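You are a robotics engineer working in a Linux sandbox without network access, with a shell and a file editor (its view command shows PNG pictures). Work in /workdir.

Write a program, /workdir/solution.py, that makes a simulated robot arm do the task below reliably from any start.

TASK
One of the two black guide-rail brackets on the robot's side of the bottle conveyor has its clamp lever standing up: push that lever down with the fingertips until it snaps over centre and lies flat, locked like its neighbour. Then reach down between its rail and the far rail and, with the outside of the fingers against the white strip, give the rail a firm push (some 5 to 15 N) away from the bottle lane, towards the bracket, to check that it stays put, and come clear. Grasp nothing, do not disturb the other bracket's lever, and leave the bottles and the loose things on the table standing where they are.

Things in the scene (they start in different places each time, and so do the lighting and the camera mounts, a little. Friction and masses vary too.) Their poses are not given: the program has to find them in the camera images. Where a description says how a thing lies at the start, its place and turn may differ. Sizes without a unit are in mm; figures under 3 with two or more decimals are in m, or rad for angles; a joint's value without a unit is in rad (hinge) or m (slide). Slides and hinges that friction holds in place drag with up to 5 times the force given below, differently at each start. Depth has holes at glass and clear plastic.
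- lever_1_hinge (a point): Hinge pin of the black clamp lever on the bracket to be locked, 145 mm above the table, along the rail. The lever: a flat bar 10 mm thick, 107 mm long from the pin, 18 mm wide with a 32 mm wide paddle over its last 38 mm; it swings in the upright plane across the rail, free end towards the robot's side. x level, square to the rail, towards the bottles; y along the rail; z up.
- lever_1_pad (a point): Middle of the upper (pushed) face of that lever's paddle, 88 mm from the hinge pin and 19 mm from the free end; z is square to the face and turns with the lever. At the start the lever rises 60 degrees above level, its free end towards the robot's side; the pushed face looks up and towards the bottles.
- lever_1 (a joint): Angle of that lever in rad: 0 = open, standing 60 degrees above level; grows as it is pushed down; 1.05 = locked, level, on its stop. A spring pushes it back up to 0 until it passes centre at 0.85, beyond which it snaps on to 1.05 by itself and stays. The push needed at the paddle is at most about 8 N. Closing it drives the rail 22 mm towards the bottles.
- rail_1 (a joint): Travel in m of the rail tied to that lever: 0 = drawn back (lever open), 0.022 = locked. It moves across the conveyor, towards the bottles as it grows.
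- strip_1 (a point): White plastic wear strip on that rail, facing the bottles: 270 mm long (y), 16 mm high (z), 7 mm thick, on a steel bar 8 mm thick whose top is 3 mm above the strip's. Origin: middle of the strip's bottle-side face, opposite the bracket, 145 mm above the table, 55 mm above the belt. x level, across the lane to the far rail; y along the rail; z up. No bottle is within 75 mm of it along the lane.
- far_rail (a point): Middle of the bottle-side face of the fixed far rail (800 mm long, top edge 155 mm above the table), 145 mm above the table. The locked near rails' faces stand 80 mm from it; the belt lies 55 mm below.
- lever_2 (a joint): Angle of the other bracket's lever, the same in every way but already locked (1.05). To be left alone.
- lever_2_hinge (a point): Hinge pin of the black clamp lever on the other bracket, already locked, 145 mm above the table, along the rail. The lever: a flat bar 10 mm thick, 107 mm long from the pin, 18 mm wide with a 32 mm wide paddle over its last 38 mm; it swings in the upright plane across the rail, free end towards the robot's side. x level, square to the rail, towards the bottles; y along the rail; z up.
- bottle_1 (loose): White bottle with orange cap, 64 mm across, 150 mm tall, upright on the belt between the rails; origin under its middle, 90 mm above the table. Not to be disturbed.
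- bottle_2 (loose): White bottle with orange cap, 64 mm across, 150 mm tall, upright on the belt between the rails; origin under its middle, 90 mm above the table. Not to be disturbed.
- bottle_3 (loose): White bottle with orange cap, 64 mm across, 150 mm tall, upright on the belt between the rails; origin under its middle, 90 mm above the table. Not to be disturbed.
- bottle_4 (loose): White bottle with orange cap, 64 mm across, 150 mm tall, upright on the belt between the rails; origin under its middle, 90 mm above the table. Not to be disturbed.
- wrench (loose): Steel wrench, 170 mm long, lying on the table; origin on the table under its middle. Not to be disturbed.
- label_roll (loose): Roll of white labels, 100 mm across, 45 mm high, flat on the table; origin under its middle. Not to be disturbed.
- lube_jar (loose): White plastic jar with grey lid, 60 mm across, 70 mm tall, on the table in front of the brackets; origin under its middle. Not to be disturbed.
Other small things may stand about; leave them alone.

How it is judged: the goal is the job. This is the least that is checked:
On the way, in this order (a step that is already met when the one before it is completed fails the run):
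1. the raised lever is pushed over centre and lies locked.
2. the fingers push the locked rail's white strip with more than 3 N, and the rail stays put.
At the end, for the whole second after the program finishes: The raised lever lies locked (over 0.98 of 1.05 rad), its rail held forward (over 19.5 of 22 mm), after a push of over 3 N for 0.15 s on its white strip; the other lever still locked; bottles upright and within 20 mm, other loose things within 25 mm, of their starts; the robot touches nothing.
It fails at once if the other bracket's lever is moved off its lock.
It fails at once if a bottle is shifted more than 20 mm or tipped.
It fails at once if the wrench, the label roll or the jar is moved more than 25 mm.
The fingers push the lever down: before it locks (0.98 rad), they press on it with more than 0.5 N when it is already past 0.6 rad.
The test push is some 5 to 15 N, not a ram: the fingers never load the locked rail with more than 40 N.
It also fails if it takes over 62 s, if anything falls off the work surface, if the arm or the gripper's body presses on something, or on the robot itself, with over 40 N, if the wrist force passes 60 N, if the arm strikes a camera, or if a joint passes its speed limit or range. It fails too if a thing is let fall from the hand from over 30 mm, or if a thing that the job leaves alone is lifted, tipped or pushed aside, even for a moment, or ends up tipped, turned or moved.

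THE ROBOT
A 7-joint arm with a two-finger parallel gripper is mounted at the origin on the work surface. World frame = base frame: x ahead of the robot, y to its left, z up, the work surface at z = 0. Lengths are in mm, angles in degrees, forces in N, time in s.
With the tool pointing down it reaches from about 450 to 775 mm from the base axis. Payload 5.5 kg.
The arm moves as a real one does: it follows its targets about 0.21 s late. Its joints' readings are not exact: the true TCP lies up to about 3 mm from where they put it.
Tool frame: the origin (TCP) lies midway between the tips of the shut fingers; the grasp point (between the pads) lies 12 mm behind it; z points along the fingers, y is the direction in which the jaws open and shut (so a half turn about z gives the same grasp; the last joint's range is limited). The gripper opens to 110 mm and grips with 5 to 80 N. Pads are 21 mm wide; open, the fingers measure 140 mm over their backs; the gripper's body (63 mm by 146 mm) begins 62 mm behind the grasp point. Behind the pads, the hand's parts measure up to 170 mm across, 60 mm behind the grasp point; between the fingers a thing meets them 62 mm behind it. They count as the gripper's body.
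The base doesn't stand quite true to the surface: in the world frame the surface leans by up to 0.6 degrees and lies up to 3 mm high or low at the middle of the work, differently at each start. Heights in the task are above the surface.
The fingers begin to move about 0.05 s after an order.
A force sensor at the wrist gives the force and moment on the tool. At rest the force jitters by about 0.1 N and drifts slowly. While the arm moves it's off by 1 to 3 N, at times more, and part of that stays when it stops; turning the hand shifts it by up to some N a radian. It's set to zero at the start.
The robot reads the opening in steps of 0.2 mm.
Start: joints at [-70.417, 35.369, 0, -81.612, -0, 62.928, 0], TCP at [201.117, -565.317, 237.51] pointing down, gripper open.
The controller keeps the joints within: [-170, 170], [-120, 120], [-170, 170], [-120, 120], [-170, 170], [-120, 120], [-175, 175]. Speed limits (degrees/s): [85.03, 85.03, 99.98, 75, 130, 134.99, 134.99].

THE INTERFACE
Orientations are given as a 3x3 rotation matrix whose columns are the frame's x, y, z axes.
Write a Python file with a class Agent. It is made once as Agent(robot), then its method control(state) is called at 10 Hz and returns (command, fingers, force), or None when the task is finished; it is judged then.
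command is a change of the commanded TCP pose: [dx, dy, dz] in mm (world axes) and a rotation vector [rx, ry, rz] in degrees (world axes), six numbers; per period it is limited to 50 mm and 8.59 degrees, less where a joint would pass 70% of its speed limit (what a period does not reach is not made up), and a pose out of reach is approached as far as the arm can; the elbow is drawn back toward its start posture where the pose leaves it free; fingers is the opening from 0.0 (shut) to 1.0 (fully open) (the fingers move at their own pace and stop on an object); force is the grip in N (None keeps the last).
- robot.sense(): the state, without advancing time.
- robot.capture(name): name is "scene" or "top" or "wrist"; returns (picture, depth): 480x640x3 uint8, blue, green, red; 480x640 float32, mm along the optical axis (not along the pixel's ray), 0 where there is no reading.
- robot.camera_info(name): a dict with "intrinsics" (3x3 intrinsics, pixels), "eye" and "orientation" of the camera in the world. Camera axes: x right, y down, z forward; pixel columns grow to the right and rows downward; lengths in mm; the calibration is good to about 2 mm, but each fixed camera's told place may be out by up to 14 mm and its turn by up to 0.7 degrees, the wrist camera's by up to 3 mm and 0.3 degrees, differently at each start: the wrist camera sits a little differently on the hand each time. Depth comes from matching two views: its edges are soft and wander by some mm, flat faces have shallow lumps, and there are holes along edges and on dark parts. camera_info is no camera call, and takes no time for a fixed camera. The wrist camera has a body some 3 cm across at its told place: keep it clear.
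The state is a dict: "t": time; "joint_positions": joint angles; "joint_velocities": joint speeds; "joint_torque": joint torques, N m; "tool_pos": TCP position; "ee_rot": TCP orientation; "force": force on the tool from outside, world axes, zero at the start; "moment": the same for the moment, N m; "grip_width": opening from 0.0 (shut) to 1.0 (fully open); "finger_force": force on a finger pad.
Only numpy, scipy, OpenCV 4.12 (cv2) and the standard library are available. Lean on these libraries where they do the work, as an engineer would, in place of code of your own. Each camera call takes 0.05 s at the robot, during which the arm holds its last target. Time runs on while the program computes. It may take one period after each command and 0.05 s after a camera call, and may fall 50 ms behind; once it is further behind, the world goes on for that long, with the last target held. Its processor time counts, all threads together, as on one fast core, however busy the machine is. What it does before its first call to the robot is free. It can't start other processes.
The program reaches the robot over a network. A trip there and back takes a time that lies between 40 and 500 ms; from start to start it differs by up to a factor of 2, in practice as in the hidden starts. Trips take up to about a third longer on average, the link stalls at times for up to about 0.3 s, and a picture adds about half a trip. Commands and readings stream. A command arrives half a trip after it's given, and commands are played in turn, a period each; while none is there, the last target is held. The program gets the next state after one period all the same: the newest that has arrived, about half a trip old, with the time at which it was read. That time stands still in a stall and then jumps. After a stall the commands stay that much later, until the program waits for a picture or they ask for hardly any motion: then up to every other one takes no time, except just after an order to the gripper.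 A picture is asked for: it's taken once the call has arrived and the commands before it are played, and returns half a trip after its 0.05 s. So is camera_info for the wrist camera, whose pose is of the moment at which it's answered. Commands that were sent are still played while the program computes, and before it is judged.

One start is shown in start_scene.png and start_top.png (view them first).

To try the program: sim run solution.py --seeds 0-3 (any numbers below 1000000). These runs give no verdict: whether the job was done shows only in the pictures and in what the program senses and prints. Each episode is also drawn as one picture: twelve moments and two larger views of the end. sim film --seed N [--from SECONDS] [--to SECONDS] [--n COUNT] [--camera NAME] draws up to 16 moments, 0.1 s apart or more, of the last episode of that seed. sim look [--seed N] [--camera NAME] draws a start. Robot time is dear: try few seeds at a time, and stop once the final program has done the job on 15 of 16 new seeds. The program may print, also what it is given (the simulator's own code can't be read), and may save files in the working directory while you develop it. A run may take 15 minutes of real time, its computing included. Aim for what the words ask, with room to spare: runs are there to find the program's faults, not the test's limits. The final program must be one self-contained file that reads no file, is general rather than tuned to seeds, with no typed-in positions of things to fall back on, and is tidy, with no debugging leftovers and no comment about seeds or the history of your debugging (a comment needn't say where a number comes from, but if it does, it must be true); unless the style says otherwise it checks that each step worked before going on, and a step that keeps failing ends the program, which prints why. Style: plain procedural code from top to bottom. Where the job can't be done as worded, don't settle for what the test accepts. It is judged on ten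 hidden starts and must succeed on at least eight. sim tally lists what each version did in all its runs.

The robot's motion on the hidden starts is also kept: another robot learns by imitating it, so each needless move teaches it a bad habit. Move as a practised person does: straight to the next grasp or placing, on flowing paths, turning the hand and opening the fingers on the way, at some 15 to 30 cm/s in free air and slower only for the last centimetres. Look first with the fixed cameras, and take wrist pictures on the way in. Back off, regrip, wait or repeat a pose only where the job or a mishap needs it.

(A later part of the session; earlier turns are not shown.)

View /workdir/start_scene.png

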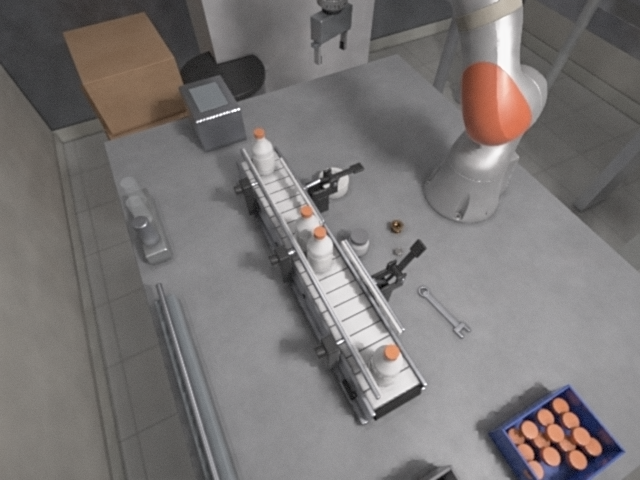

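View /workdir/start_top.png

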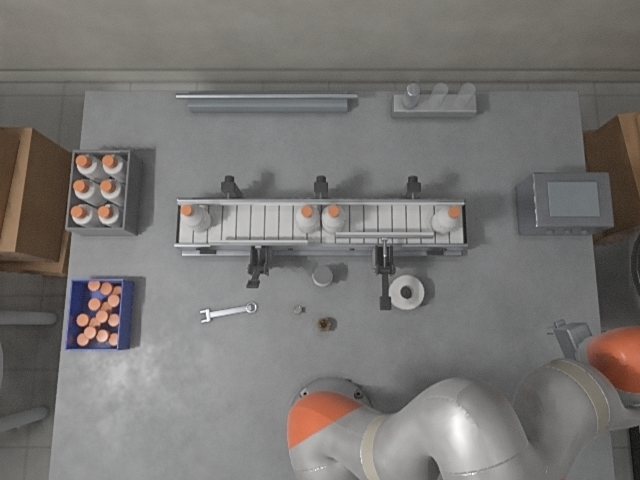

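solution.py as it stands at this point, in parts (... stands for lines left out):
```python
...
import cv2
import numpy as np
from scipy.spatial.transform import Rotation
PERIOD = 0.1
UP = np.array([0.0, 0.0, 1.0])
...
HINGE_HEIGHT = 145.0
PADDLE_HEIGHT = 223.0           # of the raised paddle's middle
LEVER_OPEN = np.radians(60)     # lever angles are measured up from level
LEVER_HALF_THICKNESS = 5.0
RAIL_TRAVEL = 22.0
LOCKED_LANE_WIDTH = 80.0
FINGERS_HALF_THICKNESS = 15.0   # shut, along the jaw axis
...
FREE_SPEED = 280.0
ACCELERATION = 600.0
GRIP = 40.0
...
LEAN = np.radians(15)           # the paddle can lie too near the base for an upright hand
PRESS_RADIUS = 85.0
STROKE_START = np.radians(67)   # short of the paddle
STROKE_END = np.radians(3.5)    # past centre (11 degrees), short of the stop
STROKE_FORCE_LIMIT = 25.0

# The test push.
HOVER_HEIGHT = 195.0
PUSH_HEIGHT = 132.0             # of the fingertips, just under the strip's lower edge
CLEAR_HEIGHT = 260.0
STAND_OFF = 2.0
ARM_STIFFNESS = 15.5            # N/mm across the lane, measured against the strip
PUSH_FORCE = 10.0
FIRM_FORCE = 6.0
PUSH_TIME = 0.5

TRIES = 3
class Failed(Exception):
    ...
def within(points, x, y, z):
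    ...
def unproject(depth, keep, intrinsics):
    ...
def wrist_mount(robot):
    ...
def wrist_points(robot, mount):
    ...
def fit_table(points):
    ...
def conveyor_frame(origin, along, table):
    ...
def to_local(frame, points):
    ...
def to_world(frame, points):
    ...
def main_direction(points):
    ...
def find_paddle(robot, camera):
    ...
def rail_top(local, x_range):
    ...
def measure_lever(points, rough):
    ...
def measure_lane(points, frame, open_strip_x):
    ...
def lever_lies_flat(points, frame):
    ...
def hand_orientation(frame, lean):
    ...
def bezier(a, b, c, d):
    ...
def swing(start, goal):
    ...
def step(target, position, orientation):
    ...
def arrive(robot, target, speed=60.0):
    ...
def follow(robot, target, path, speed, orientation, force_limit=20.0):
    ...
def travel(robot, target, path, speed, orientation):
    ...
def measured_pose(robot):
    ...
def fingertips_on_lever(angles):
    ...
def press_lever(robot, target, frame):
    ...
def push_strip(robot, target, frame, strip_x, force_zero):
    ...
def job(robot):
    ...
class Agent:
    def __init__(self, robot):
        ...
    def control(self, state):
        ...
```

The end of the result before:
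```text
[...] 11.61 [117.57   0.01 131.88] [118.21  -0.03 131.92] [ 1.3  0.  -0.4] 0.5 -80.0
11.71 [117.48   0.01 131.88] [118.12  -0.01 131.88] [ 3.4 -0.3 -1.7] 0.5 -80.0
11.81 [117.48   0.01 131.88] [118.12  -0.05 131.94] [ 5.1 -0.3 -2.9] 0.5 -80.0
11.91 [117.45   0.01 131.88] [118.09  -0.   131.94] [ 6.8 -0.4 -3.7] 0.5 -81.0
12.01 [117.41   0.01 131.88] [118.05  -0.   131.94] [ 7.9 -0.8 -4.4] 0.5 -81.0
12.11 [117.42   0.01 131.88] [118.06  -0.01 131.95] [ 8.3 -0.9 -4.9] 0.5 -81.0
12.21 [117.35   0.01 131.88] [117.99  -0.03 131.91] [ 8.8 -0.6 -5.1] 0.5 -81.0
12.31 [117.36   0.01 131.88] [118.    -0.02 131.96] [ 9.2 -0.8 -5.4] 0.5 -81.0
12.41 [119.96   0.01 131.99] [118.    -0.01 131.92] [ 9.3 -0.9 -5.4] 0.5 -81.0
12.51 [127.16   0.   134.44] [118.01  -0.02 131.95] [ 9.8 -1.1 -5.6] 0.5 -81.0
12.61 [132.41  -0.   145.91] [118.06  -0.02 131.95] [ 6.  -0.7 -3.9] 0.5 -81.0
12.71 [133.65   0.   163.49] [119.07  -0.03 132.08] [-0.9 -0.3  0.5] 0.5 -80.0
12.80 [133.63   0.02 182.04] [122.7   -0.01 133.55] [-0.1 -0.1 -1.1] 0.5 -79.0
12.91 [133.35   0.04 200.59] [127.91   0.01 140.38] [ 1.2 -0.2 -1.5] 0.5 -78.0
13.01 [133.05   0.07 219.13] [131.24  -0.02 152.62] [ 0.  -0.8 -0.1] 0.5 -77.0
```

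```bash
cd /workdir; sed -i 's/^STAND_OFF = 2.0/STAND_OFF = 1.5/' solution.py
cat > marg.py <<'E'
import pickle,glob,numpy as np
for n in sorted(glob.glob('data/log*')):
    L,f=pickle.load(open(n,'rb'))
    P=np.array([(s['tool_pos']-f[0])@f[1] for s,_ in L]);F=np.array([s['force']@f[1] for s,_ in L]);J=np.array([s['joint_positions'] for s,_ in L])
    k=(P[:,0]<-20)&(abs(P[:,1])<5);m=np.linalg.norm(F[:,[0,2]],axis=1);c=np.nonzero(k&(m>2.5))[0]
    i=np.argmin(np.where(k,P[:,2],999))
    print(n,'first',P[c[0]].round(1),'last z',P[c[-1],2].round(1),'low',P[i,2].round(1),'F there',m[i].round(1),'max',m[k].max().round(1),'|J|max',abs(J).max(0).round())
E
python3 marg.py
cat solution.py tail.py > dev.py; cat >> dev.py <<'E'
_pl=press_lever;_n=[0];_fp=find_paddle
def press_lever(*a):
    global STROKE_END
    STROKE_END=np.radians(3.5 if _n[0] else 25);_n[0]+=1
    yield from _pl(*a)
def find_paddle(r,c):
    if c=='top': raise Failed('forced')
    return _fp(r,c)
E
sim run dev.py --seeds 7; sim film --seed 0 --from 4 --to 14.5 --n 16 --camera scene
```

```text
data/log_457_144.pkl first [-31.2   0.3 225.3] last z 171.7 low 160.7 F there 0.6 max 11.8 |J|max [ 70.  43.   1. 110.   4.  84.  84.]
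data/log_470_235.pkl first [-32.7   0.3 224.6] last z 174.0 low 160.4 F there 1.0 max 10.4 |J|max [ 70.  49.   3. 101.   3.  88.  82.]
data/log_487_223.pkl first [-34.4   0.3 223.8] last z 173.5 low 160.4 F there 1.3 max 10.1 |J|max [ 70.  48.   2. 101.   5.  88.  75.]
data/log_513_43.pkl first [-31.6   0.4 225.1] last z 171.8 low 160.8 F there 0.7 max 12.0 |J|max [ 70.  46.   4. 103.   8.  85.  73.]
seed 7: ran (21.01 s)
  peaks (forces smoothed over 0.04 s; joint_speed as a share of its limit): {'wrist_N': 12.26, 'joint_speed': 0.4}
  printed:
    top camera: forced; trying the scene camera
    hinge [ 502.4 -151.4   -1.5] z [-0.0104 -0.01    0.9999] strip 80.5 rough [-59.8   8.1   2. ] dyaw -0.63
    strip,width [ 82.1 102.6]
    hinge [ 501.6 -151.7   -1.5] z [-0.0096 -0.0099  0.9999] strip 80.3 rough [-59.1   8.5   1.8] dyaw -0.54
    strip,width [104.8  80.4]
    pushed the strip with 10.3 N; it gave 0.2 mm
    strip,width [104.1  80.9]
    done: the lever is locked and its rail holds
    data/log_501_151.pkl
seed 7 drawn, picture: /workdir/pics/film_15_7.png
1 run
picture: /workdir/pics/part_1_0.png
```

View /workdir/pics/part_1_0.png

View /workdir/pics/film_15_7.png

```bash
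cd /workdir; cat solution.py
```

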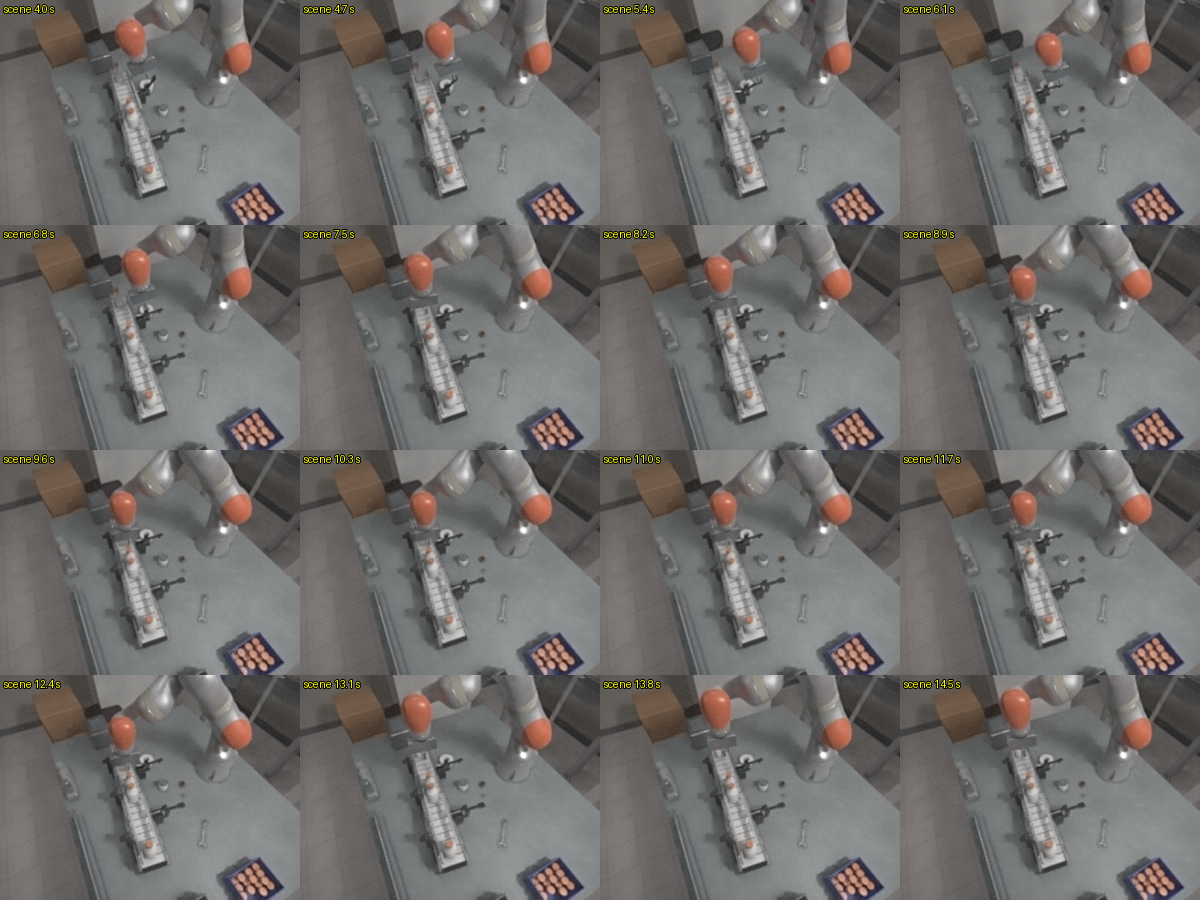

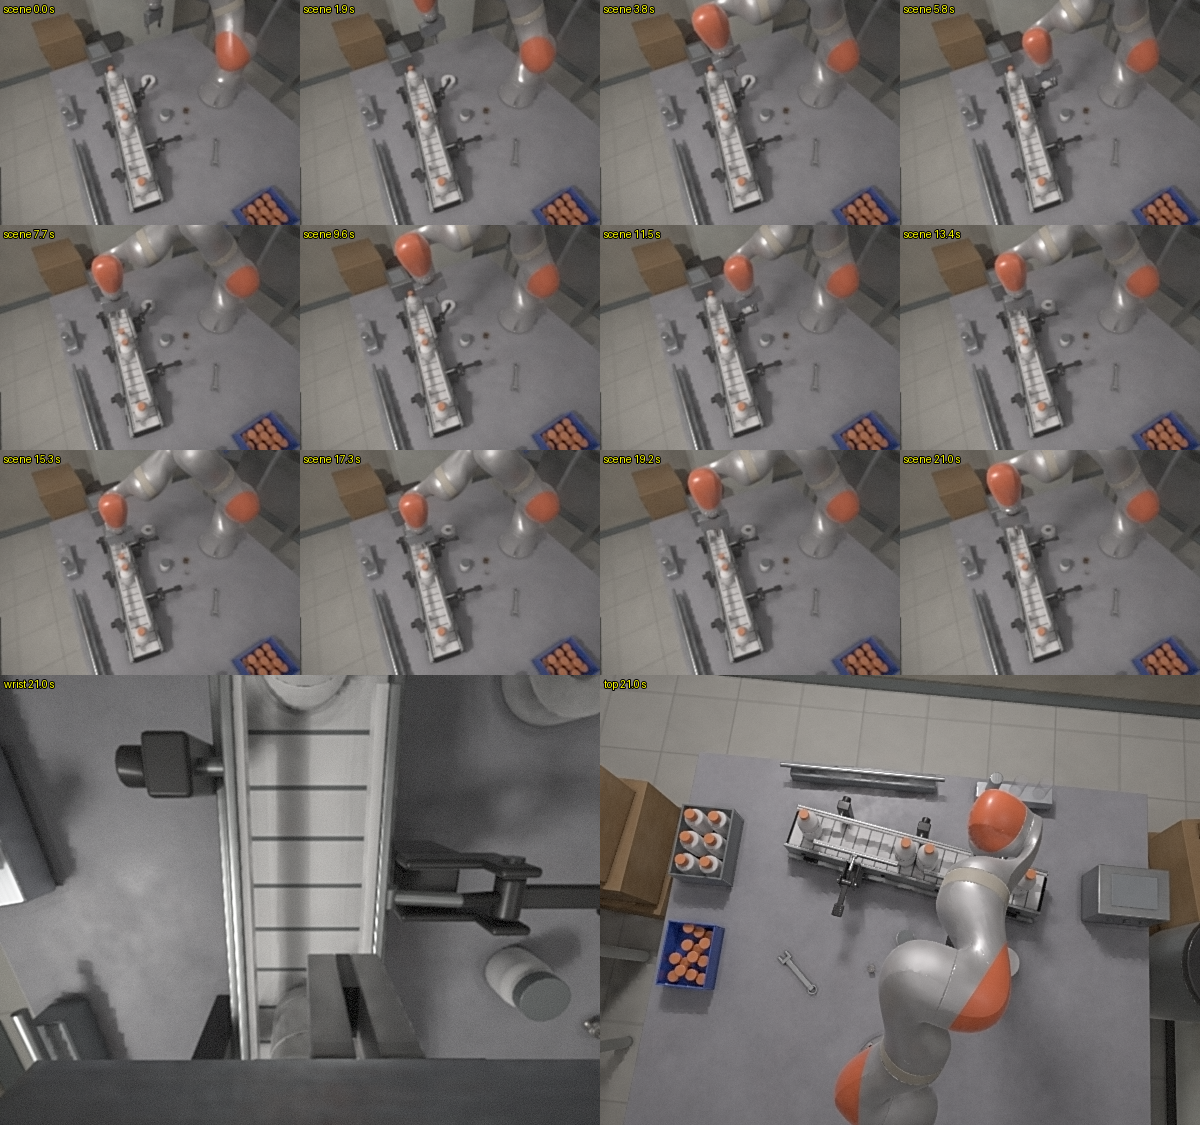

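```text
"""Lock the raised guide-rail lever with the fingertips, then test its rail with a push.

Lengths are in mm, forces in N, times in s.  The conveyor's axes are x (across the lane, from
the brackets towards the bottles), y (along the rail) and z (up).  The fingers stay shut with
the jaw axis across the lane: a finger's back then faces the strip, and the hand's narrow side
faces the bottles.
"""
import cv2
import numpy as np
from scipy.spatial.transform import Rotation

PERIOD = 0.1
UP = np.array([0.0, 0.0, 1.0])

# The conveyor and the hand; heights are above the table.
HINGE_HEIGHT = 145.0
PADDLE_HEIGHT = 223.0           # of the raised paddle's middle
LEVER_OPEN = np.radians(60)     # lever angles are measured up from level
LEVER_HALF_THICKNESS = 5.0
RAIL_TRAVEL = 22.0
LOCKED_LANE_WIDTH = 80.0
FINGERS_HALF_THICKNESS = 15.0   # shut, along the jaw axis

# Motion.
FREE_SPEED = 280.0
ACCELERATION = 600.0
GRIP = 40.0

# The lever stroke.
LEAN = np.radians(15)           # the paddle can lie too near the base for an upright hand
PRESS_RADIUS = 85.0
STROKE_START = np.radians(67)   # short of the paddle
STROKE_END = np.radians(3.5)    # past centre (11 degrees), short of the stop
STROKE_FORCE_LIMIT = 25.0

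# The test push.
HOVER_HEIGHT = 195.0
PUSH_HEIGHT = 132.0             # of the fingertips, just under the strip's lower edge
CLEAR_HEIGHT = 260.0
STAND_OFF = 1.5
ARM_STIFFNESS = 15.5            # N/mm across the lane, measured against the strip
PUSH_FORCE = 10.0
FIRM_FORCE = 6.0
PUSH_TIME = 0.5

TRIES = 3


class Failed(Exception):
    """A step that could not be done; the message says why."""


# ---------------------------------------------------------------- seeing

def within(points, x, y, z):
    """The points inside a box given by three (low, high) ranges."""
    low, high = np.array([x, y, z]).T
    return points[np.all((points > low) & (points < high), axis=1)]


def unproject(depth, keep, intrinsics):
    """The kept pixels as points in the camera's frame."""
    row, column = np.nonzero(keep)
    return np.c_[column, row, np.ones(len(row))] @ np.linalg.inv(intrinsics).T * depth[keep][:, None]


def wrist_mount(robot):
    """The wrist camera's intrinsics and its pose in the tool frame; the arm must be at rest."""
    info, state = robot.camera_info("wrist"), robot.sense()
    to_tool = state["ee_rot"].T
    return info["intrinsics"], to_tool @ info["orientation"], to_tool @ (info["eye"] - state["tool_pos"])


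def wrist_points(robot, mount):
    """World points from a wrist picture, without the hand itself and the soft depth edges."""
    intrinsics, orientation, eye = mount
    _, depth = robot.capture("wrist")
    state = robot.sense()
    keep = (depth > 0) & (cv2.morphologyEx(depth, cv2.MORPH_GRADIENT, np.ones((3, 3))) < 12)
    keep[::2] = False
    in_tool = unproject(depth, keep, intrinsics) @ orientation.T + eye
    # The shut fingers are in view, and show how far the camera sits off its told place across them.
    fingers = within(in_tool, (-15, -6), (-22, 22), (-50, -10))
    if len(fingers) > 100:
        in_tool[:, 1] -= np.percentile(fingers[:, 1], [3, 97]).mean()
    return in_tool[in_tool[:, 2] > 10] @ state["ee_rot"].T + state["tool_pos"]


def fit_table(points):
    """Return (a, b, c) of the table's plane z = a x + b y + c."""
    radius = np.hypot(points[:, 0], points[:, 1])
    low = points[(abs(points[:, 2]) < 45) & (points[:, 0] > 100) & (radius > 200) & (radius < 900)][::15]
    if len(low) < 100:
        raise Failed("the table is not in view")
    design = np.c_[low[:, :2], np.ones(len(low))]
    plane = np.array([0.0, 0.0, np.median(low[:, 2])])
    for tolerance in (20, 10, 5, 3):
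        near = abs(design @ plane - low[:, 2]) < tolerance
        plane = np.linalg.lstsq(design[near], low[near, 2], rcond=None)[0]
    return plane


def conveyor_frame(origin, along, table):
    """The conveyor's frame: its origin on the table under `origin`, y in the direction `along`."""
    z = np.array([-table[0], -table[1], 1.0])
    z /= np.linalg.norm(z)
    x = np.cross([along[0], along[1], 0.0], z)
    x *= np.sign(x @ origin) / np.linalg.norm(x)    # away from the robot
    foot = origin - z * (origin @ z - table[2] * z[2])
    return foot, np.c_[x, np.cross(z, x), z]


def to_local(frame, points):
    return (points - frame[0]) @ frame[1]


def to_world(frame, points):
    return np.asarray(points) @ frame[1].T + frame[0]


def main_direction(points):
    return np.linalg.eigh(np.cov(points[:, :2].T))[1][:, -1]


def find_paddle(robot, camera):
    """From a fixed camera: the conveyor's frame, roughly, with its origin under the raised paddle."""
    picture, depth = robot.capture(camera)
    info = robot.camera_info(camera)
    points = unproject(depth, depth > 0, info["intrinsics"]) @ info["orientation"].T + info["eye"]
    table = fit_table(points)
    height = points[:, 2] - points[:, :2] @ table[:2] - table[2]
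    blue, green, red = picture[depth > 0].T.astype(np.float32)
    orange = (red > 1.5 * blue) & (red > 1.2 * green)

    # The orange caps on the belt mark the lane.
    caps = points[orange & (height > 220) & (height < 255) & (points[:, 0] > 250)]
    if len(caps) < 60:
        raise Failed("no bottle caps on the belt")
    lane = conveyor_frame(caps.mean(axis=0), main_direction(caps), table)
    across, along, _ = to_local(lane, caps).std(axis=0)
    if across > 20 or along < 120:
        raise Failed("the bottle caps are not in a row")

    # The raised paddle is the only thing this high on the robot's side of the lane.
    paddle = within(to_local(lane, points[height > 195]), (-260, -110), (-350, 350), (205, 255))
    if len(paddle) < 10:
        raise Failed("no lever stands up")
    # The wrist camera will measure the table; until then it is nearer to z = 0 than this view's.
    return conveyor_frame(to_world(lane, np.median(paddle, axis=0)), lane[1][:, 1], np.zeros(3))


def rail_top(local, x_range):
    """Points on top of the rail that lies in `x_range`, on either side of the bracket."""
    top = within(local, x_range, (-85, 85), (148, 161))
    top = top[abs(top[:, 1]) > 35]
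    if len(top) < 100:
        raise Failed("a rail is not in view")
    return top[abs(top[:, 0] - np.median(top[:, 0])) < 12]


def measure_lever(points, rough):
    """From the wrist: the frame with its origin under the hinge pin, and the x of the strip's face."""
    table = fit_table(points)
    frame = conveyor_frame(rough[0], rough[1][:, 1], table)

    # The lever's pushed face gives the hinge, and the paddle's two edges its middle.
    lever = within(to_local(frame, points), (-45, 75), (-55, 55), (175, 238))
    paddle = lever[lever[:, 2] > 212]
    if len(paddle) < 100:
        raise Failed("the raised lever is not in the wrist picture")
    left, right = np.percentile(paddle[:, 1], [2, 98])
    if not 22 < right - left < 40:
        raise Failed(f"the paddle looks {right - left:.0f} mm wide")
    pin_x = lever[:, 0] + ((lever[:, 2] - HINGE_HEIGHT) * np.cos(LEVER_OPEN)
                           - LEVER_HALF_THICKNESS) / np.sin(LEVER_OPEN)
    hinge = to_world(frame, [np.median(pin_x), (left + right) / 2, 0.0])

    # The rail gives the direction.
    rail = to_world(frame, rail_top(to_local((hinge, frame[1]), points), (40, 130)) + to_local(frame, hinge))
    frame = conveyor_frame(hinge, main_direction(rail), table)
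    return frame, np.percentile(to_local(frame, rail)[:, 0], 97)


def measure_lane(points, frame, open_strip_x):
    """From above the lane: the x of the strip's face, and the width of the lane."""
    local = to_local(frame, points)
    locked_x = open_strip_x + RAIL_TRAVEL
    far_x = locked_x + LOCKED_LANE_WIDTH
    strip_x = np.percentile(rail_top(local, (open_strip_x - 25, locked_x + 10))[:, 0], 97)
    return strip_x, np.percentile(rail_top(local, (far_x - 10, far_x + 30))[:, 0], 3) - strip_x


def lever_lies_flat(points, frame):
    bar = within(to_local(frame, points), (-100, -20), (-8, 8), (135, 250))
    return len(bar) > 20 and np.median(bar[:, 2]) < HINGE_HEIGHT + LEVER_HALF_THICKNESS + 6


# ---------------------------------------------------------------- moving
# These are generators: each yield is one period's command.  `target` holds the commanded pose.

def hand_orientation(frame, lean):
    """Fingers down and leaning by `lean` towards the robot, jaws across the lane."""
    x, y, z = frame[1].T
    fingers = -np.cos(lean) * z - np.sin(lean) * x
    return Rotation.from_matrix(np.c_[y, np.cross(fingers, y), fingers])


def bezier(a, b, c, d):
    s = np.linspace(0, 1, 60)[:, None]
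    return (1 - s) ** 3 * a + 3 * (1 - s) ** 2 * s * b + 3 * (1 - s) * s ** 2 * c + s ** 3 * d


def swing(start, goal):
    """A path round the robot's base that gains its height early."""
    s = np.linspace(0, 1, 120)
    radius = np.interp(s, [0, 1], [np.hypot(*start[:2]), np.hypot(*goal[:2])])
    angle = np.interp(s, [0, 1], [np.arctan2(start[1], start[0]), np.arctan2(goal[1], goal[0])])
    return np.c_[radius * np.cos(angle), radius * np.sin(angle), goal[2] + (start[2] - goal[2]) * (1 - s) ** 4]


def step(target, position, orientation):
    turn = (orientation * target["rot"].inv()).as_rotvec(degrees=True)
    command = np.r_[position - target["pos"], turn]
    target.update(pos=position, rot=orientation)
    yield command


def arrive(robot, target, speed=60.0):
    """Let the lagging arm catch up with its target and slow to `speed`."""
    state = robot.sense()
    for _ in range(15):
        yield np.zeros(6)
        before, state = state, robot.sense()
        slow = np.linalg.norm(state["tool_pos"] - before["tool_pos"]) < speed * (state["t"] - before["t"])
        if slow and np.linalg.norm(state["tool_pos"] - target["pos"]) < 4:
            break


def follow(robot, target, path, speed, orientation, force_limit=20.0):
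    """Follow `path` from rest to rest at up to `speed` (one value, or one per point), turning to
    `orientation` on the way.  Return False if the force limit cut the move short."""
    lengths = np.linalg.norm(np.diff(path, axis=0), axis=1)
    distance = np.r_[0, np.cumsum(lengths)]
    cap = np.full(len(path), 1.0) * speed
    cap[[0, -1]] = 0
    speeds = np.sqrt(np.min(cap ** 2 + 2 * ACCELERATION * abs(distance[:, None] - distance), axis=1))
    times = np.r_[0, np.cumsum(2 * lengths / (speeds[1:] + speeds[:-1]))]
    first = target["rot"]
    turn = (orientation * first.inv()).as_rotvec()
    force_before = robot.sense()["force"]
    for t in np.linspace(0, times[-1], int(np.ceil(times[-1] / PERIOD)) + 1)[1:]:
        if np.linalg.norm(robot.sense()["force"] - force_before) > force_limit:
            return False
        s = np.interp(t, times, distance)
        position = np.array([np.interp(s, distance, axis) for axis in path.T])
        yield from step(target, position, Rotation.from_rotvec(turn * s / distance[-1]) * first)
    return True


def travel(robot, target, path, speed, orientation):
    """A move through free air."""
    if not (yield from follow(robot, target, path, speed, orientation)):
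        raise Failed("the hand met something on its way")


def measured_pose(robot):
    state = robot.sense()
    return {"pos": state["tool_pos"].copy(), "rot": Rotation.from_matrix(state["ee_rot"])}


# ---------------------------------------------------------------- the job

def fingertips_on_lever(angles):
    """Local TCP positions at which the leaning fingertips touch the lever at these angles."""
    gap = LEVER_HALF_THICKNESS + FINGERS_HALF_THICKNESS * abs(np.sin(angles - LEAN))
    return np.c_[-PRESS_RADIUS * np.cos(angles) + gap * np.sin(angles),
                 np.zeros(len(angles)),
                 HINGE_HEIGHT + PRESS_RADIUS * np.sin(angles) + gap * np.cos(angles)]


def press_lever(robot, target, frame):
    """Come in square to the paddle and carry it round its arc until it is over centre."""
    angles = np.linspace(STROKE_START, STROKE_END, 60)
    arc = to_world(frame, fingertips_on_lever(angles))
    heading = (arc[1] - arc[0]) / np.linalg.norm(arc[1] - arc[0])
    lead_in = bezier(target["pos"], (2 * target["pos"] + arc[0]) / 3, arc[0] - 25 * heading, arc[0])[:-1]
    speed = np.r_[np.full(len(lead_in), 180.0), np.interp(angles, np.radians([5, 25, 50, 60]), [35, 70, 70, 45])]
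    if not (yield from follow(robot, target, np.r_[lead_in, arc], speed,
                              hand_orientation(frame, LEAN), STROKE_FORCE_LIMIT)):
        print("the lever stroke met too much force")


def push_strip(robot, target, frame, strip_x, force_zero):
    """Close in on the strip and lean on it; return what went wrong, or None if the rail held.

    The target is kept a fixed lead ahead of the measured position.  In free air that is a slow
    creep; on the strip the arm's own stiffness turns it into the push, however late the readings.
    """
    towards = -frame[1][:, 0]
    yield from arrive(robot, target, speed=1.5)
    state = robot.sense()
    target["pos"] = state["tool_pos"] - towards * ((state["force"] - force_zero) @ towards) / ARM_STIFFNESS
    touched_at = firm_since = None
    for _ in range(120):
        state = robot.sense()
        force = (force_zero - state["force"]) @ towards
        depth = strip_x + FINGERS_HALF_THICKNESS - to_local(frame, state["tool_pos"])[0]
        if touched_at is None and force > 2.5:
            touched_at = depth
        if depth > 8 or (touched_at is not None and depth - touched_at > 2.5):
            return "the rail gave way under the test push"
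        if force < FIRM_FORCE:
            firm_since = None
        elif firm_since is None:
            firm_since = state["t"]
        elif state["t"] - firm_since >= PUSH_TIME:
            print(f"pushed the strip with {force:.1f} N; it gave {depth - touched_at:.1f} mm")
            return None
        advance = (state["tool_pos"] - target["pos"]) @ towards + PUSH_FORCE / ARM_STIFFNESS
        yield from step(target, target["pos"] + advance * towards, target["rot"])
    return "the test push did not become firm"


def job(robot):
    target = measured_pose(robot)
    mount = wrist_mount(robot)

    # Find the raised lever from a fixed camera.
    try:
        rough = find_paddle(robot, "top")
    except Failed as why:
        print(f"top camera: {why}; trying the scene camera")
        rough = find_paddle(robot, "scene")
    viewpoint = to_world(rough, [80, 0, PADDLE_HEIGHT + 80])

    for _ in range(TRIES):
        # Go above the paddle, on its pushed side, and measure it from the wrist.
        yield from travel(robot, target, swing(target["pos"], viewpoint), FREE_SPEED, hand_orientation(rough, LEAN))
        yield from arrive(robot, target)
        frame, open_strip_x = measure_lever(wrist_points(robot, mount), rough)
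        target = measured_pose(robot)

        yield from press_lever(robot, target, frame)

        # Hop over the bracket to above the lane, and see from there whether the lever is locked.
        upright = hand_orientation(frame, 0.0)
        hover = to_world(frame, [open_strip_x + RAIL_TRAVEL + FINGERS_HALF_THICKNESS + 15, 0, HOVER_HEIGHT])
        hop = bezier(target["pos"], target["pos"] + 55 * UP, hover + 25 * UP - 50 * frame[1][:, 0], hover)
        yield from travel(robot, target, hop, 220.0, upright)
        yield from arrive(robot, target)
        strip_x, width = measure_lane(wrist_points(robot, mount), frame, open_strip_x)
        target = measured_pose(robot)
        if width < LOCKED_LANE_WIDTH + 5:
            break
    else:
        raise Failed(f"the lever did not lock in {TRIES} tries")

    # Reach down beside the strip, push it, and come clear.
    force_zero = robot.sense()["force"]
    beside = to_world(frame, [strip_x + FINGERS_HALF_THICKNESS + STAND_OFF, 0, PUSH_HEIGHT])
    descent = bezier(target["pos"], hover - 25 * UP, beside + 5 * UP + 8 * frame[1][:, 0], beside)
    yield from travel(robot, target, descent, np.linspace(180, 50, len(descent)), upright)
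    fault = yield from push_strip(robot, target, frame, strip_x, force_zero)
    clear = hover + (CLEAR_HEIGHT - HOVER_HEIGHT) * UP
    ascent = bezier(target["pos"], target["pos"] + 22 * frame[1][:, 0], hover - 45 * UP, clear)
    yield from travel(robot, target, ascent, 200.0, upright)
    if fault:
        raise Failed(fault)
    yield from arrive(robot, target)
    points = wrist_points(robot, mount)
    if not lever_lies_flat(points, frame) or measure_lane(points, frame, open_strip_x)[1] > LOCKED_LANE_WIDTH + 5:
        raise Failed("the lever came unlocked under the test push")
    print("done: the lever is locked and its rail holds")


class Agent:
    def __init__(self, robot):
        self.commands = job(robot)

    def control(self, state):
        try:
            return next(self.commands), 0.0, GRIP
        except StopIteration:
            return None
        except Failed as why:
            print(f"stopped: {why}")
            return None
```

```bash
cd /workdir; python3 - <<'E'
s=open('solution.py').read()
def rep(a,b):
    global s
    assert s.count(a)==1,a
    s=s.replace(a,b)
rep('''    rail = to_world(frame, rail_top(to_local((hinge, frame[1]), points), (40, 130)) + to_local(frame, hinge))
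''','''    frame = (hinge, frame[1])
    rail = to_world(frame, rail_top(to_local(frame, points), (40, 130)))
''')
a=s.index('def lever_lies_flat');b=s.index('# ---------------------------------------------------------------- moving')
s=s[:a]+'''def confirm_lock(points, frame, open_strip_x):
    """From high above the lane: fail unless the lever lies flat and its rail stands forward."""
    bar = within(to_local(frame, points), (-100, -20), (-8, 8), (135, 250))
    if len(bar) < 20 or np.median(bar[:, 2]) > HINGE_HEIGHT + LEVER_HALF_THICKNESS + 6:
        raise Failed("the lever is not seen lying flat after the test push")
    if measure_lane(points, frame, open_strip_x)[1] > WIDEST_LOCKED_LANE:
        raise Failed("the rail stands back after the test push")


def from_wrist(robot, mount, measure, *arguments):
    """Apply `measure` to a wrist picture, taking another one if it fails."""
    for _ in range(TRIES - 1):
        try:
            return measure(wrist_points(robot, mount), *arguments)
        except Failed as why:
            print(f"wrist camera: {why}; looking again")
    return measure(wrist_points(robot, mount), *arguments)


'''+s[b:]
rep('LOCKED_LANE_WIDTH = 80.0\n','LOCKED_LANE_WIDTH = 80.0\nWIDEST_LOCKED_LANE = 84.0\n')
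rep('measure_lever(wrist_points(robot, mount), rough)','from_wrist(robot, mount, measure_lever, rough)')
rep('measure_lane(wrist_points(robot, mount), frame, open_strip_x)','from_wrist(robot, mount, measure_lane, frame, open_strip_x)')
rep('''        if width < LOCKED_LANE_WIDTH + 5:
            break
''','''        print(f"after the lever stroke the lane is {width:.1f} mm wide")
        if width < WIDEST_LOCKED_LANE:
            break
''')
a=s.index('    points = wrist_points(robot, mount)\n    if not lever');b=s.index('    print("done')
s=s[:a]+'    from_wrist(robot, mount, confirm_lock, frame, open_strip_x)\n'+s[b:]
a=s.index('    target["pos"] = state["tool_pos"] - towards');b=s.index('        advance =')
s=s[:a]+'''    if (force_zero - state["force"]) @ towards < 4:     # not touching yet: the change is sensor drift
        force_zero = state["force"]
    target["pos"] = state["tool_pos"] + towards * ((force_zero - state["force"]) @ towards) / ARM_STIFFNESS
    firm_since = firm_depth = None
    for _ in range(120):
        state = robot.sense()
        force = (force_zero - state["force"]) @ towards
        depth = strip_x + FINGERS_HALF_THICKNESS - to_local(frame, state["tool_pos"])[0]
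        if depth > 8 or (firm_since is not None and depth - firm_depth > 1.5):
            return "the rail gave way under the test push"
        if force < FIRM_FORCE:
            firm_since = None
        elif firm_since is None:
            firm_since, firm_depth = state["t"], depth
        elif state["t"] - firm_since >= PUSH_TIME:
            print(f"pushed the strip with {force:.1f} N, {depth:.1f} mm past where its face was seen")
            return None
'''+s[b:]
rep("    # The wrist camera will measure the table; until then it is nearer to z = 0 than this view's.\n","    # A fixed camera's heights are further out than the table is from z = 0.\n")
rep("    keep[::2] = False\n","    keep[::2] = False       # every other row is plenty\n")
rep("cap = np.full(len(path), 1.0) * speed","cap = np.ones(len(path)) * speed")
open('solution.py','w').write(s)
E
sim run solution.py --seeds 100-107
```

```text
seed 100: ran (16.37 s)
  peaks (forces smoothed over 0.04 s; joint_speed as a share of its limit): {'wrist_N': 11.45, 'joint_speed': 0.37}
  printed:
    after the lever stroke the lane is 80.3 mm wide
    pushed the strip with 10.3 N, 0.9 mm past where its face was seen
    done: the lever is locked and its rail holds
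seed 101: ran (15.47 s)
  peaks (forces smoothed over 0.04 s; joint_speed as a share of its limit): {'wrist_N': 11.84, 'joint_speed': 0.37}
  printed:
    after the lever stroke the lane is 80.2 mm wide
    pushed the strip with 9.8 N, 0.3 mm past where its face was seen
    done: the lever is locked and its rail holds
seed 102: ran (14.71 s)
  peaks (forces smoothed over 0.04 s; joint_speed as a share of its limit): {'wrist_N': 12.17, 'joint_speed': 0.4}
  printed:
    after the lever stroke the lane is 80.4 mm wide
    pushed the strip with 10.4 N, 0.0 mm past where its face was seen
    done: the lever is locked and its rail holds
seed 103: ran (16.59 s)
  peaks (forces smoothed over 0.04 s; joint_speed as a share of its limit): {'wrist_N': 11.07, 'joint_speed': 0.42}
  printed:
    after the lever stroke the lane is 80.3 mm wide
    pushed the strip with 9.6 N, 0.7 mm past where its face was seen
    done: the lever is locked and its rail holds
seed 104: ran (16.69 s)
  peaks (forces smoothed over 0.04 s; joint_speed as a share of its limit): {'wrist_N': 11.28, 'joint_speed': 0.42}
  printed:
    after the lever stroke the lane is 80.0 mm wide
    pushed the strip with 9.3 N, 0.9 mm past where its face was seen
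    done: the lever is locked and its rail holds
seed 105: ran (15.14 s)
  peaks (forces smoothed over 0.04 s; joint_speed as a share of its limit): {'wrist_N': 11.1, 'joint_speed': 0.36}
  printed:
    after the lever stroke the lane is 80.5 mm wide
    pushed the strip with 9.2 N, 0.1 mm past where its face was seen
    done: the lever is locked and its rail holds
seed 106: ran (16.35 s)
  peaks (forces smoothed over 0.04 s; joint_speed as a share of its limit): {'wrist_N': 11.31, 'joint_speed': 0.4}
  printed:
    after the lever stroke the lane is 80.3 mm wide
    pushed the strip with 9.5 N, 1.0 mm past where its face was seen
    done: the lever is locked and its rail holds
seed 107: ran (15.24 s)
  peaks (forces smoothed over 0.04 s; joint_speed as a share of its limit): {'wrist_N': 11.2, 'joint_speed': 0.38}
  printed:
    after the lever stroke the lane is 80.2 mm wide
    pushed the strip with 9.4 N, 1.0 mm past where its face was seen
    done: the lever is locked and its rail holds
seed 100 drawn, picture: /workdir/pics/film_23_100.png
seed 101 drawn, picture: /workdir/pics/film_23_101.png
seed 102 drawn, picture: /workdir/pics/film_23_102.png
seed 103 drawn, picture: /workdir/pics/film_23_103.png
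seed 104 drawn, picture: /workdir/pics/film_23_104.png
seed 105 drawn, picture: /workdir/pics/film_23_105.png
seed 106 drawn, picture: /workdir/pics/film_23_106.png
seed 107 drawn, picture: /workdir/pics/film_23_107.png
8 run
```

```bash
cd /workdir; sim run solution.py --seeds 108-115 | grep -v drawn; sim tally; python3 -c "
import cv2,glob,numpy as np
for name,r in (('a',range(100,108)),('b',range(108,116))):
  T=[]
  for s in r:
    im=cv2.imread(glob.glob(f'pics/film_*_{s}.png')[0]);T.append(np.hstack([im[:225,:300],im[450:675,900:],cv2.resize(im[675:,:600],(300,225))]))
  cv2.imwrite(name+'.png',np.hstack([np.vstack(T[:4]),np.vstack(T[4:])]))
"
```

View /workdir/a.png

View /workdir/b.png

```text
seed 108: ran (15.21 s)
  peaks (forces smoothed over 0.04 s; joint_speed as a share of its limit): {'wrist_N': 12.21, 'joint_speed': 0.39}
  printed:
    after the lever stroke the lane is 80.2 mm wide
    pushed the strip with 9.8 N, 0.9 mm past where its face was seen
    done: the lever is locked and its rail holds
seed 109: ran (15.97 s)
  peaks (forces smoothed over 0.04 s; joint_speed as a share of its limit): {'wrist_N': 10.52, 'joint_speed': 0.39}
  printed:
    after the lever stroke the lane is 80.3 mm wide
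    pushed the strip with 9.2 N, -0.1 mm past where its face was seen
    done: the lever is locked and its rail holds
seed 110: ran (17.45 s)
  peaks (forces smoothed over 0.04 s; joint_speed as a share of its limit): {'wrist_N': 10.71, 'joint_speed': 0.38}
  printed:
    after the lever stroke the lane is 80.1 mm wide
    pushed the strip with 9.0 N, 1.0 mm past where its face was seen
    done: the lever is locked and its rail holds
seed 111: ran (16.36 s, 0.05 s of it while the program computed)
  peaks (forces smoothed over 0.04 s; joint_speed as a share of its limit): {'wrist_N': 11.74, 'joint_speed': 0.36}
  printed:
    after the lever stroke the lane is 80.1 mm wide
    pushed the strip with 9.2 N, 0.9 mm past where its face was seen
    done: the lever is locked and its rail holds
seed 112: ran (16.55 s)
  peaks (forces smoothed over 0.04 s; joint_speed as a share of its limit): {'wrist_N': 11.42, 'joint_speed': 0.41}
  printed:
    after the lever stroke the lane is 80.2 mm wide
    pushed the strip with 9.8 N, 0.6 mm past where its face was seen
    done: the lever is locked and its rail holds
seed 113: ran (14.48 s)
  peaks (forces smoothed over 0.04 s; joint_speed as a share of its limit): {'wrist_N': 11.32, 'joint_speed': 0.37}
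  printed:
    after the lever stroke the lane is 80.5 mm wide
    pushed the strip with 9.1 N, 0.2 mm past where its face was seen
    done: the lever is locked and its rail holds
seed 114: ran (15.88 s)
  peaks (forces smoothed over 0.04 s; joint_speed as a share of its limit): {'wrist_N': 11.34, 'joint_speed': 0.41}
  printed:
    after the lever stroke the lane is 80.3 mm wide
    pushed the strip with 9.8 N, 0.6 mm past where its face was seen
    done: the lever is locked and its rail holds
seed 115: ran (14.62 s)
  peaks (forces smoothed over 0.04 s; joint_speed as a share of its limit): {'wrist_N': 11.71, 'joint_speed': 0.38}
  printed:
    after the lever stroke the lane is 80.3 mm wide
    pushed the strip with 9.7 N, 0.7 mm past where its face was seen
    done: the lever is locked and its rail holds
8 run
version 1, grab.py: 4 runs, on seeds 0-3; peak wrist force 0 N, highest fall 0 mm, largest shift of a thing to be left alone 0 mm
version 2, dev1.py: 3 runs, on seeds 4-6; peak wrist force 3 N, highest fall 0 mm, largest shift of a thing to be left alone 0 mm
version 3, dev.py: 1 runs, on seeds 5; peak wrist force 10 N, highest fall 0 mm, largest shift of a thing to be left alone 0 mm
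version 4, dev.py: 2 runs, on seeds 5-6; peak wrist force 22 N, highest fall 0 mm, largest shift of a thing to be left alone 0 mm
version 5, dev.py: 4 runs, on seeds 0-3; peak wrist force 12 N, highest fall 0 mm, largest shift of a thing to be left alone 0 mm
version 6, dev.py: 1 runs, on seeds 7; peak wrist force 12 N, highest fall 0 mm, largest shift of a thing to be left alone 0 mm
version 7, solution.py as it stands: 16 runs, on seeds 100-115; peak wrist force 12 N, highest fall 0 mm, largest shift of a thing to be left alone 0 mm
```

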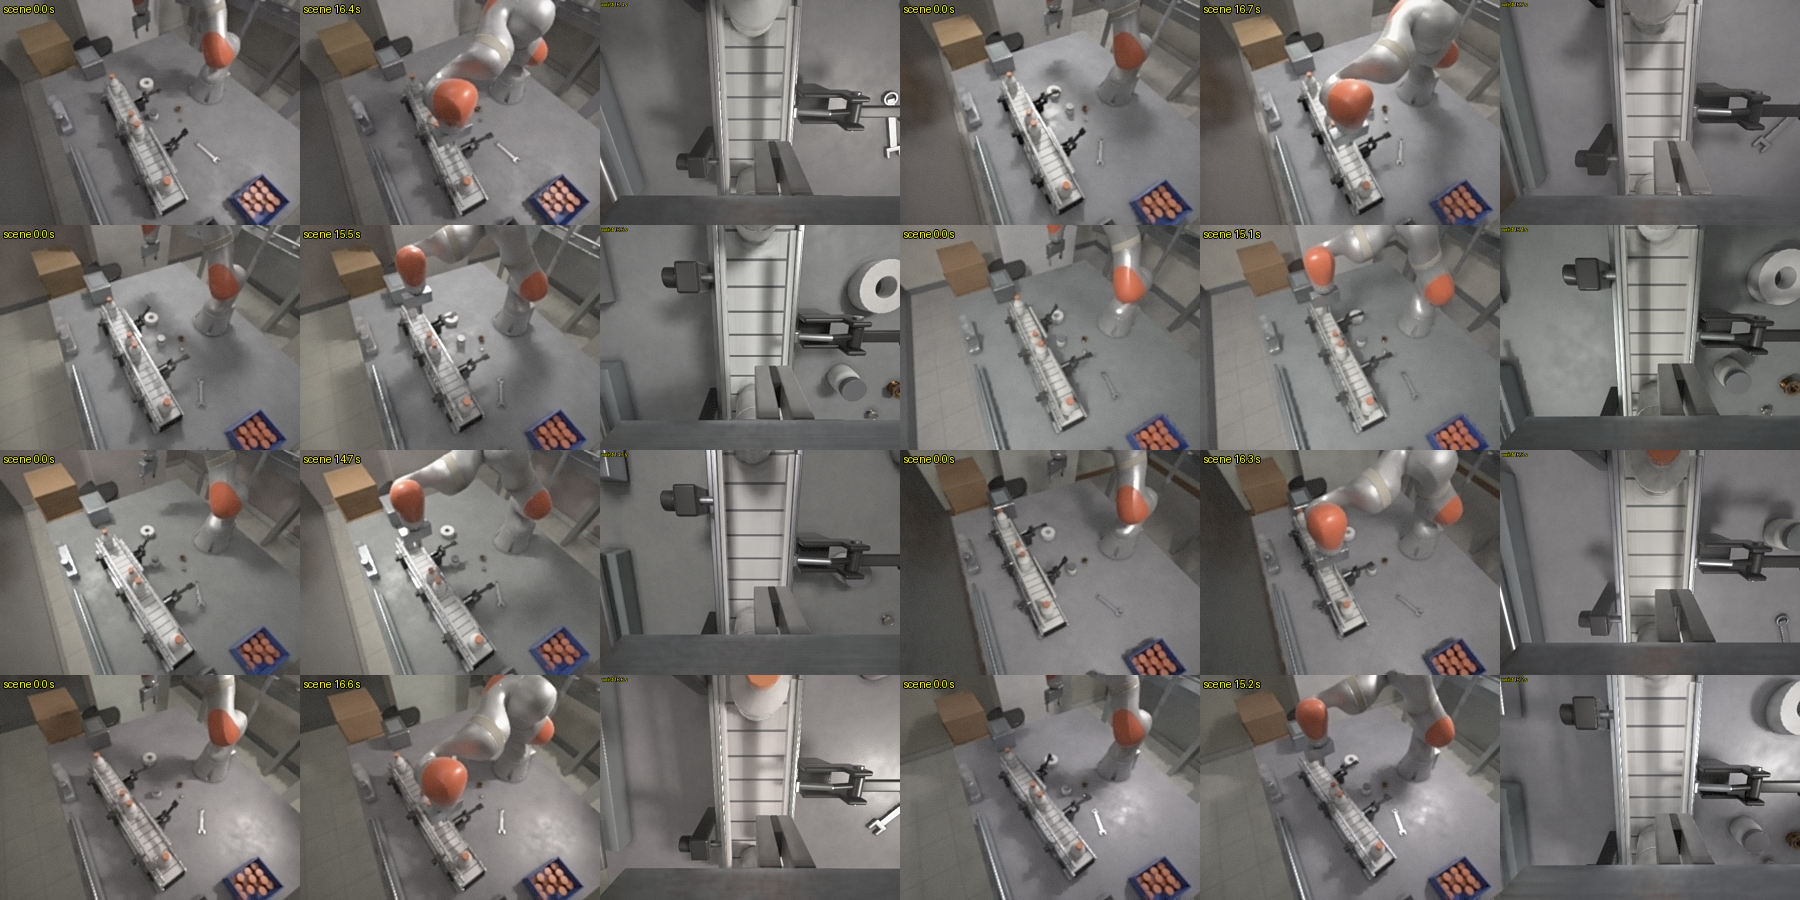

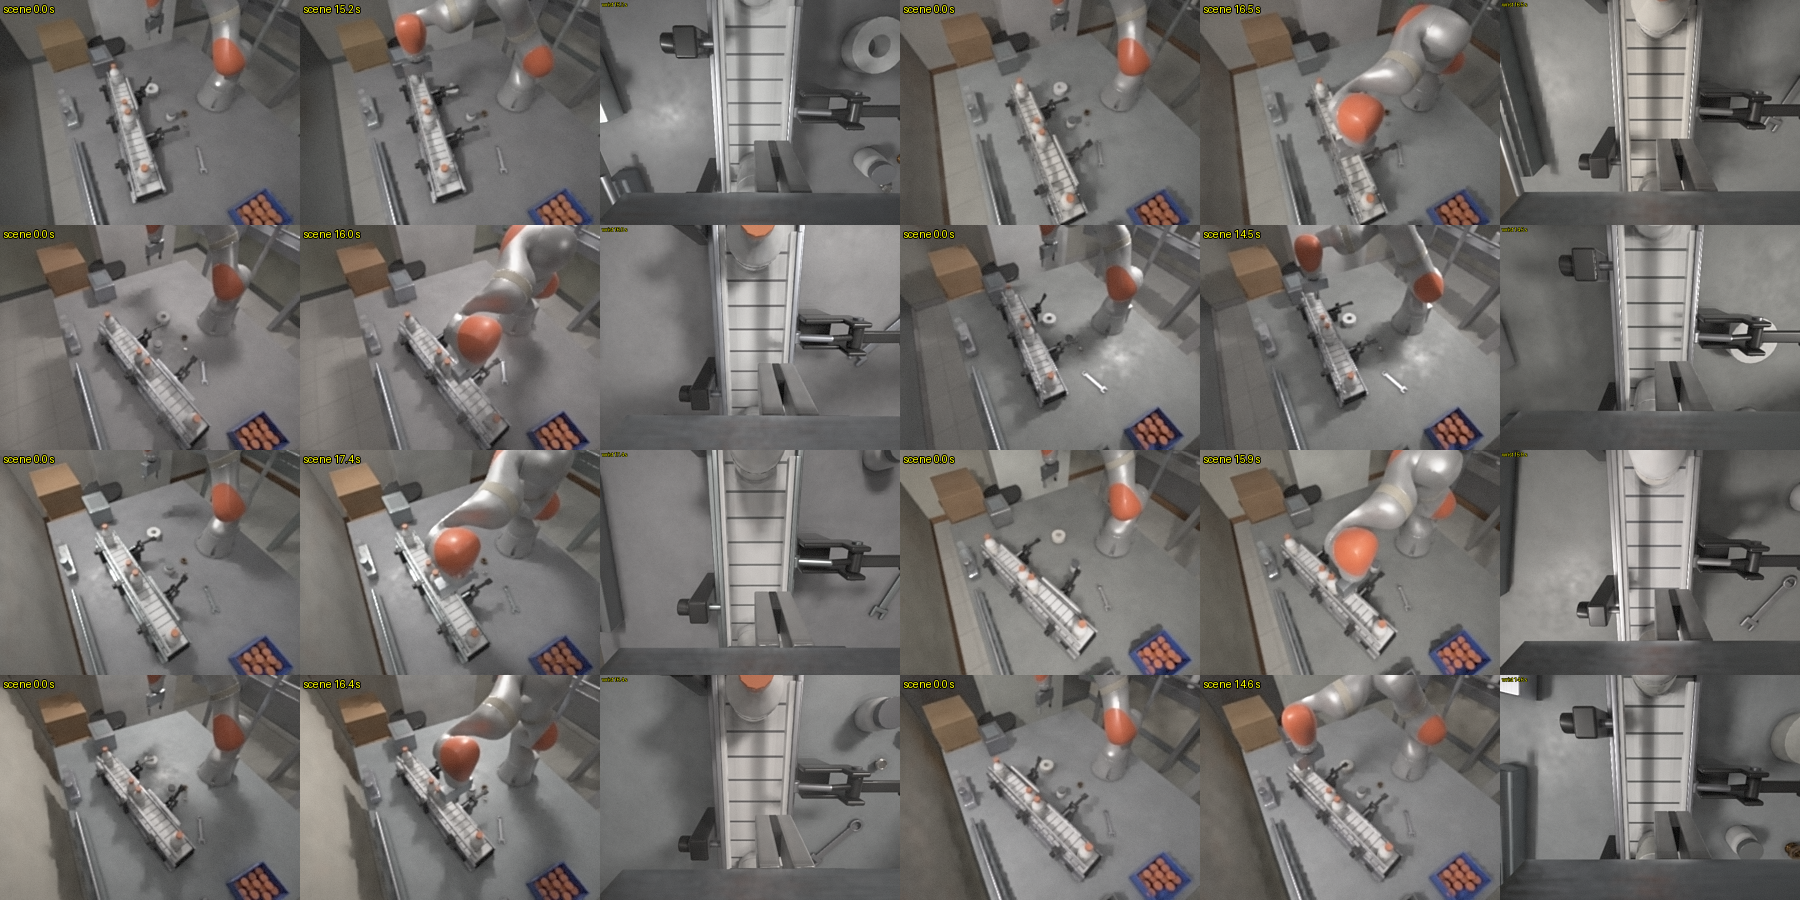

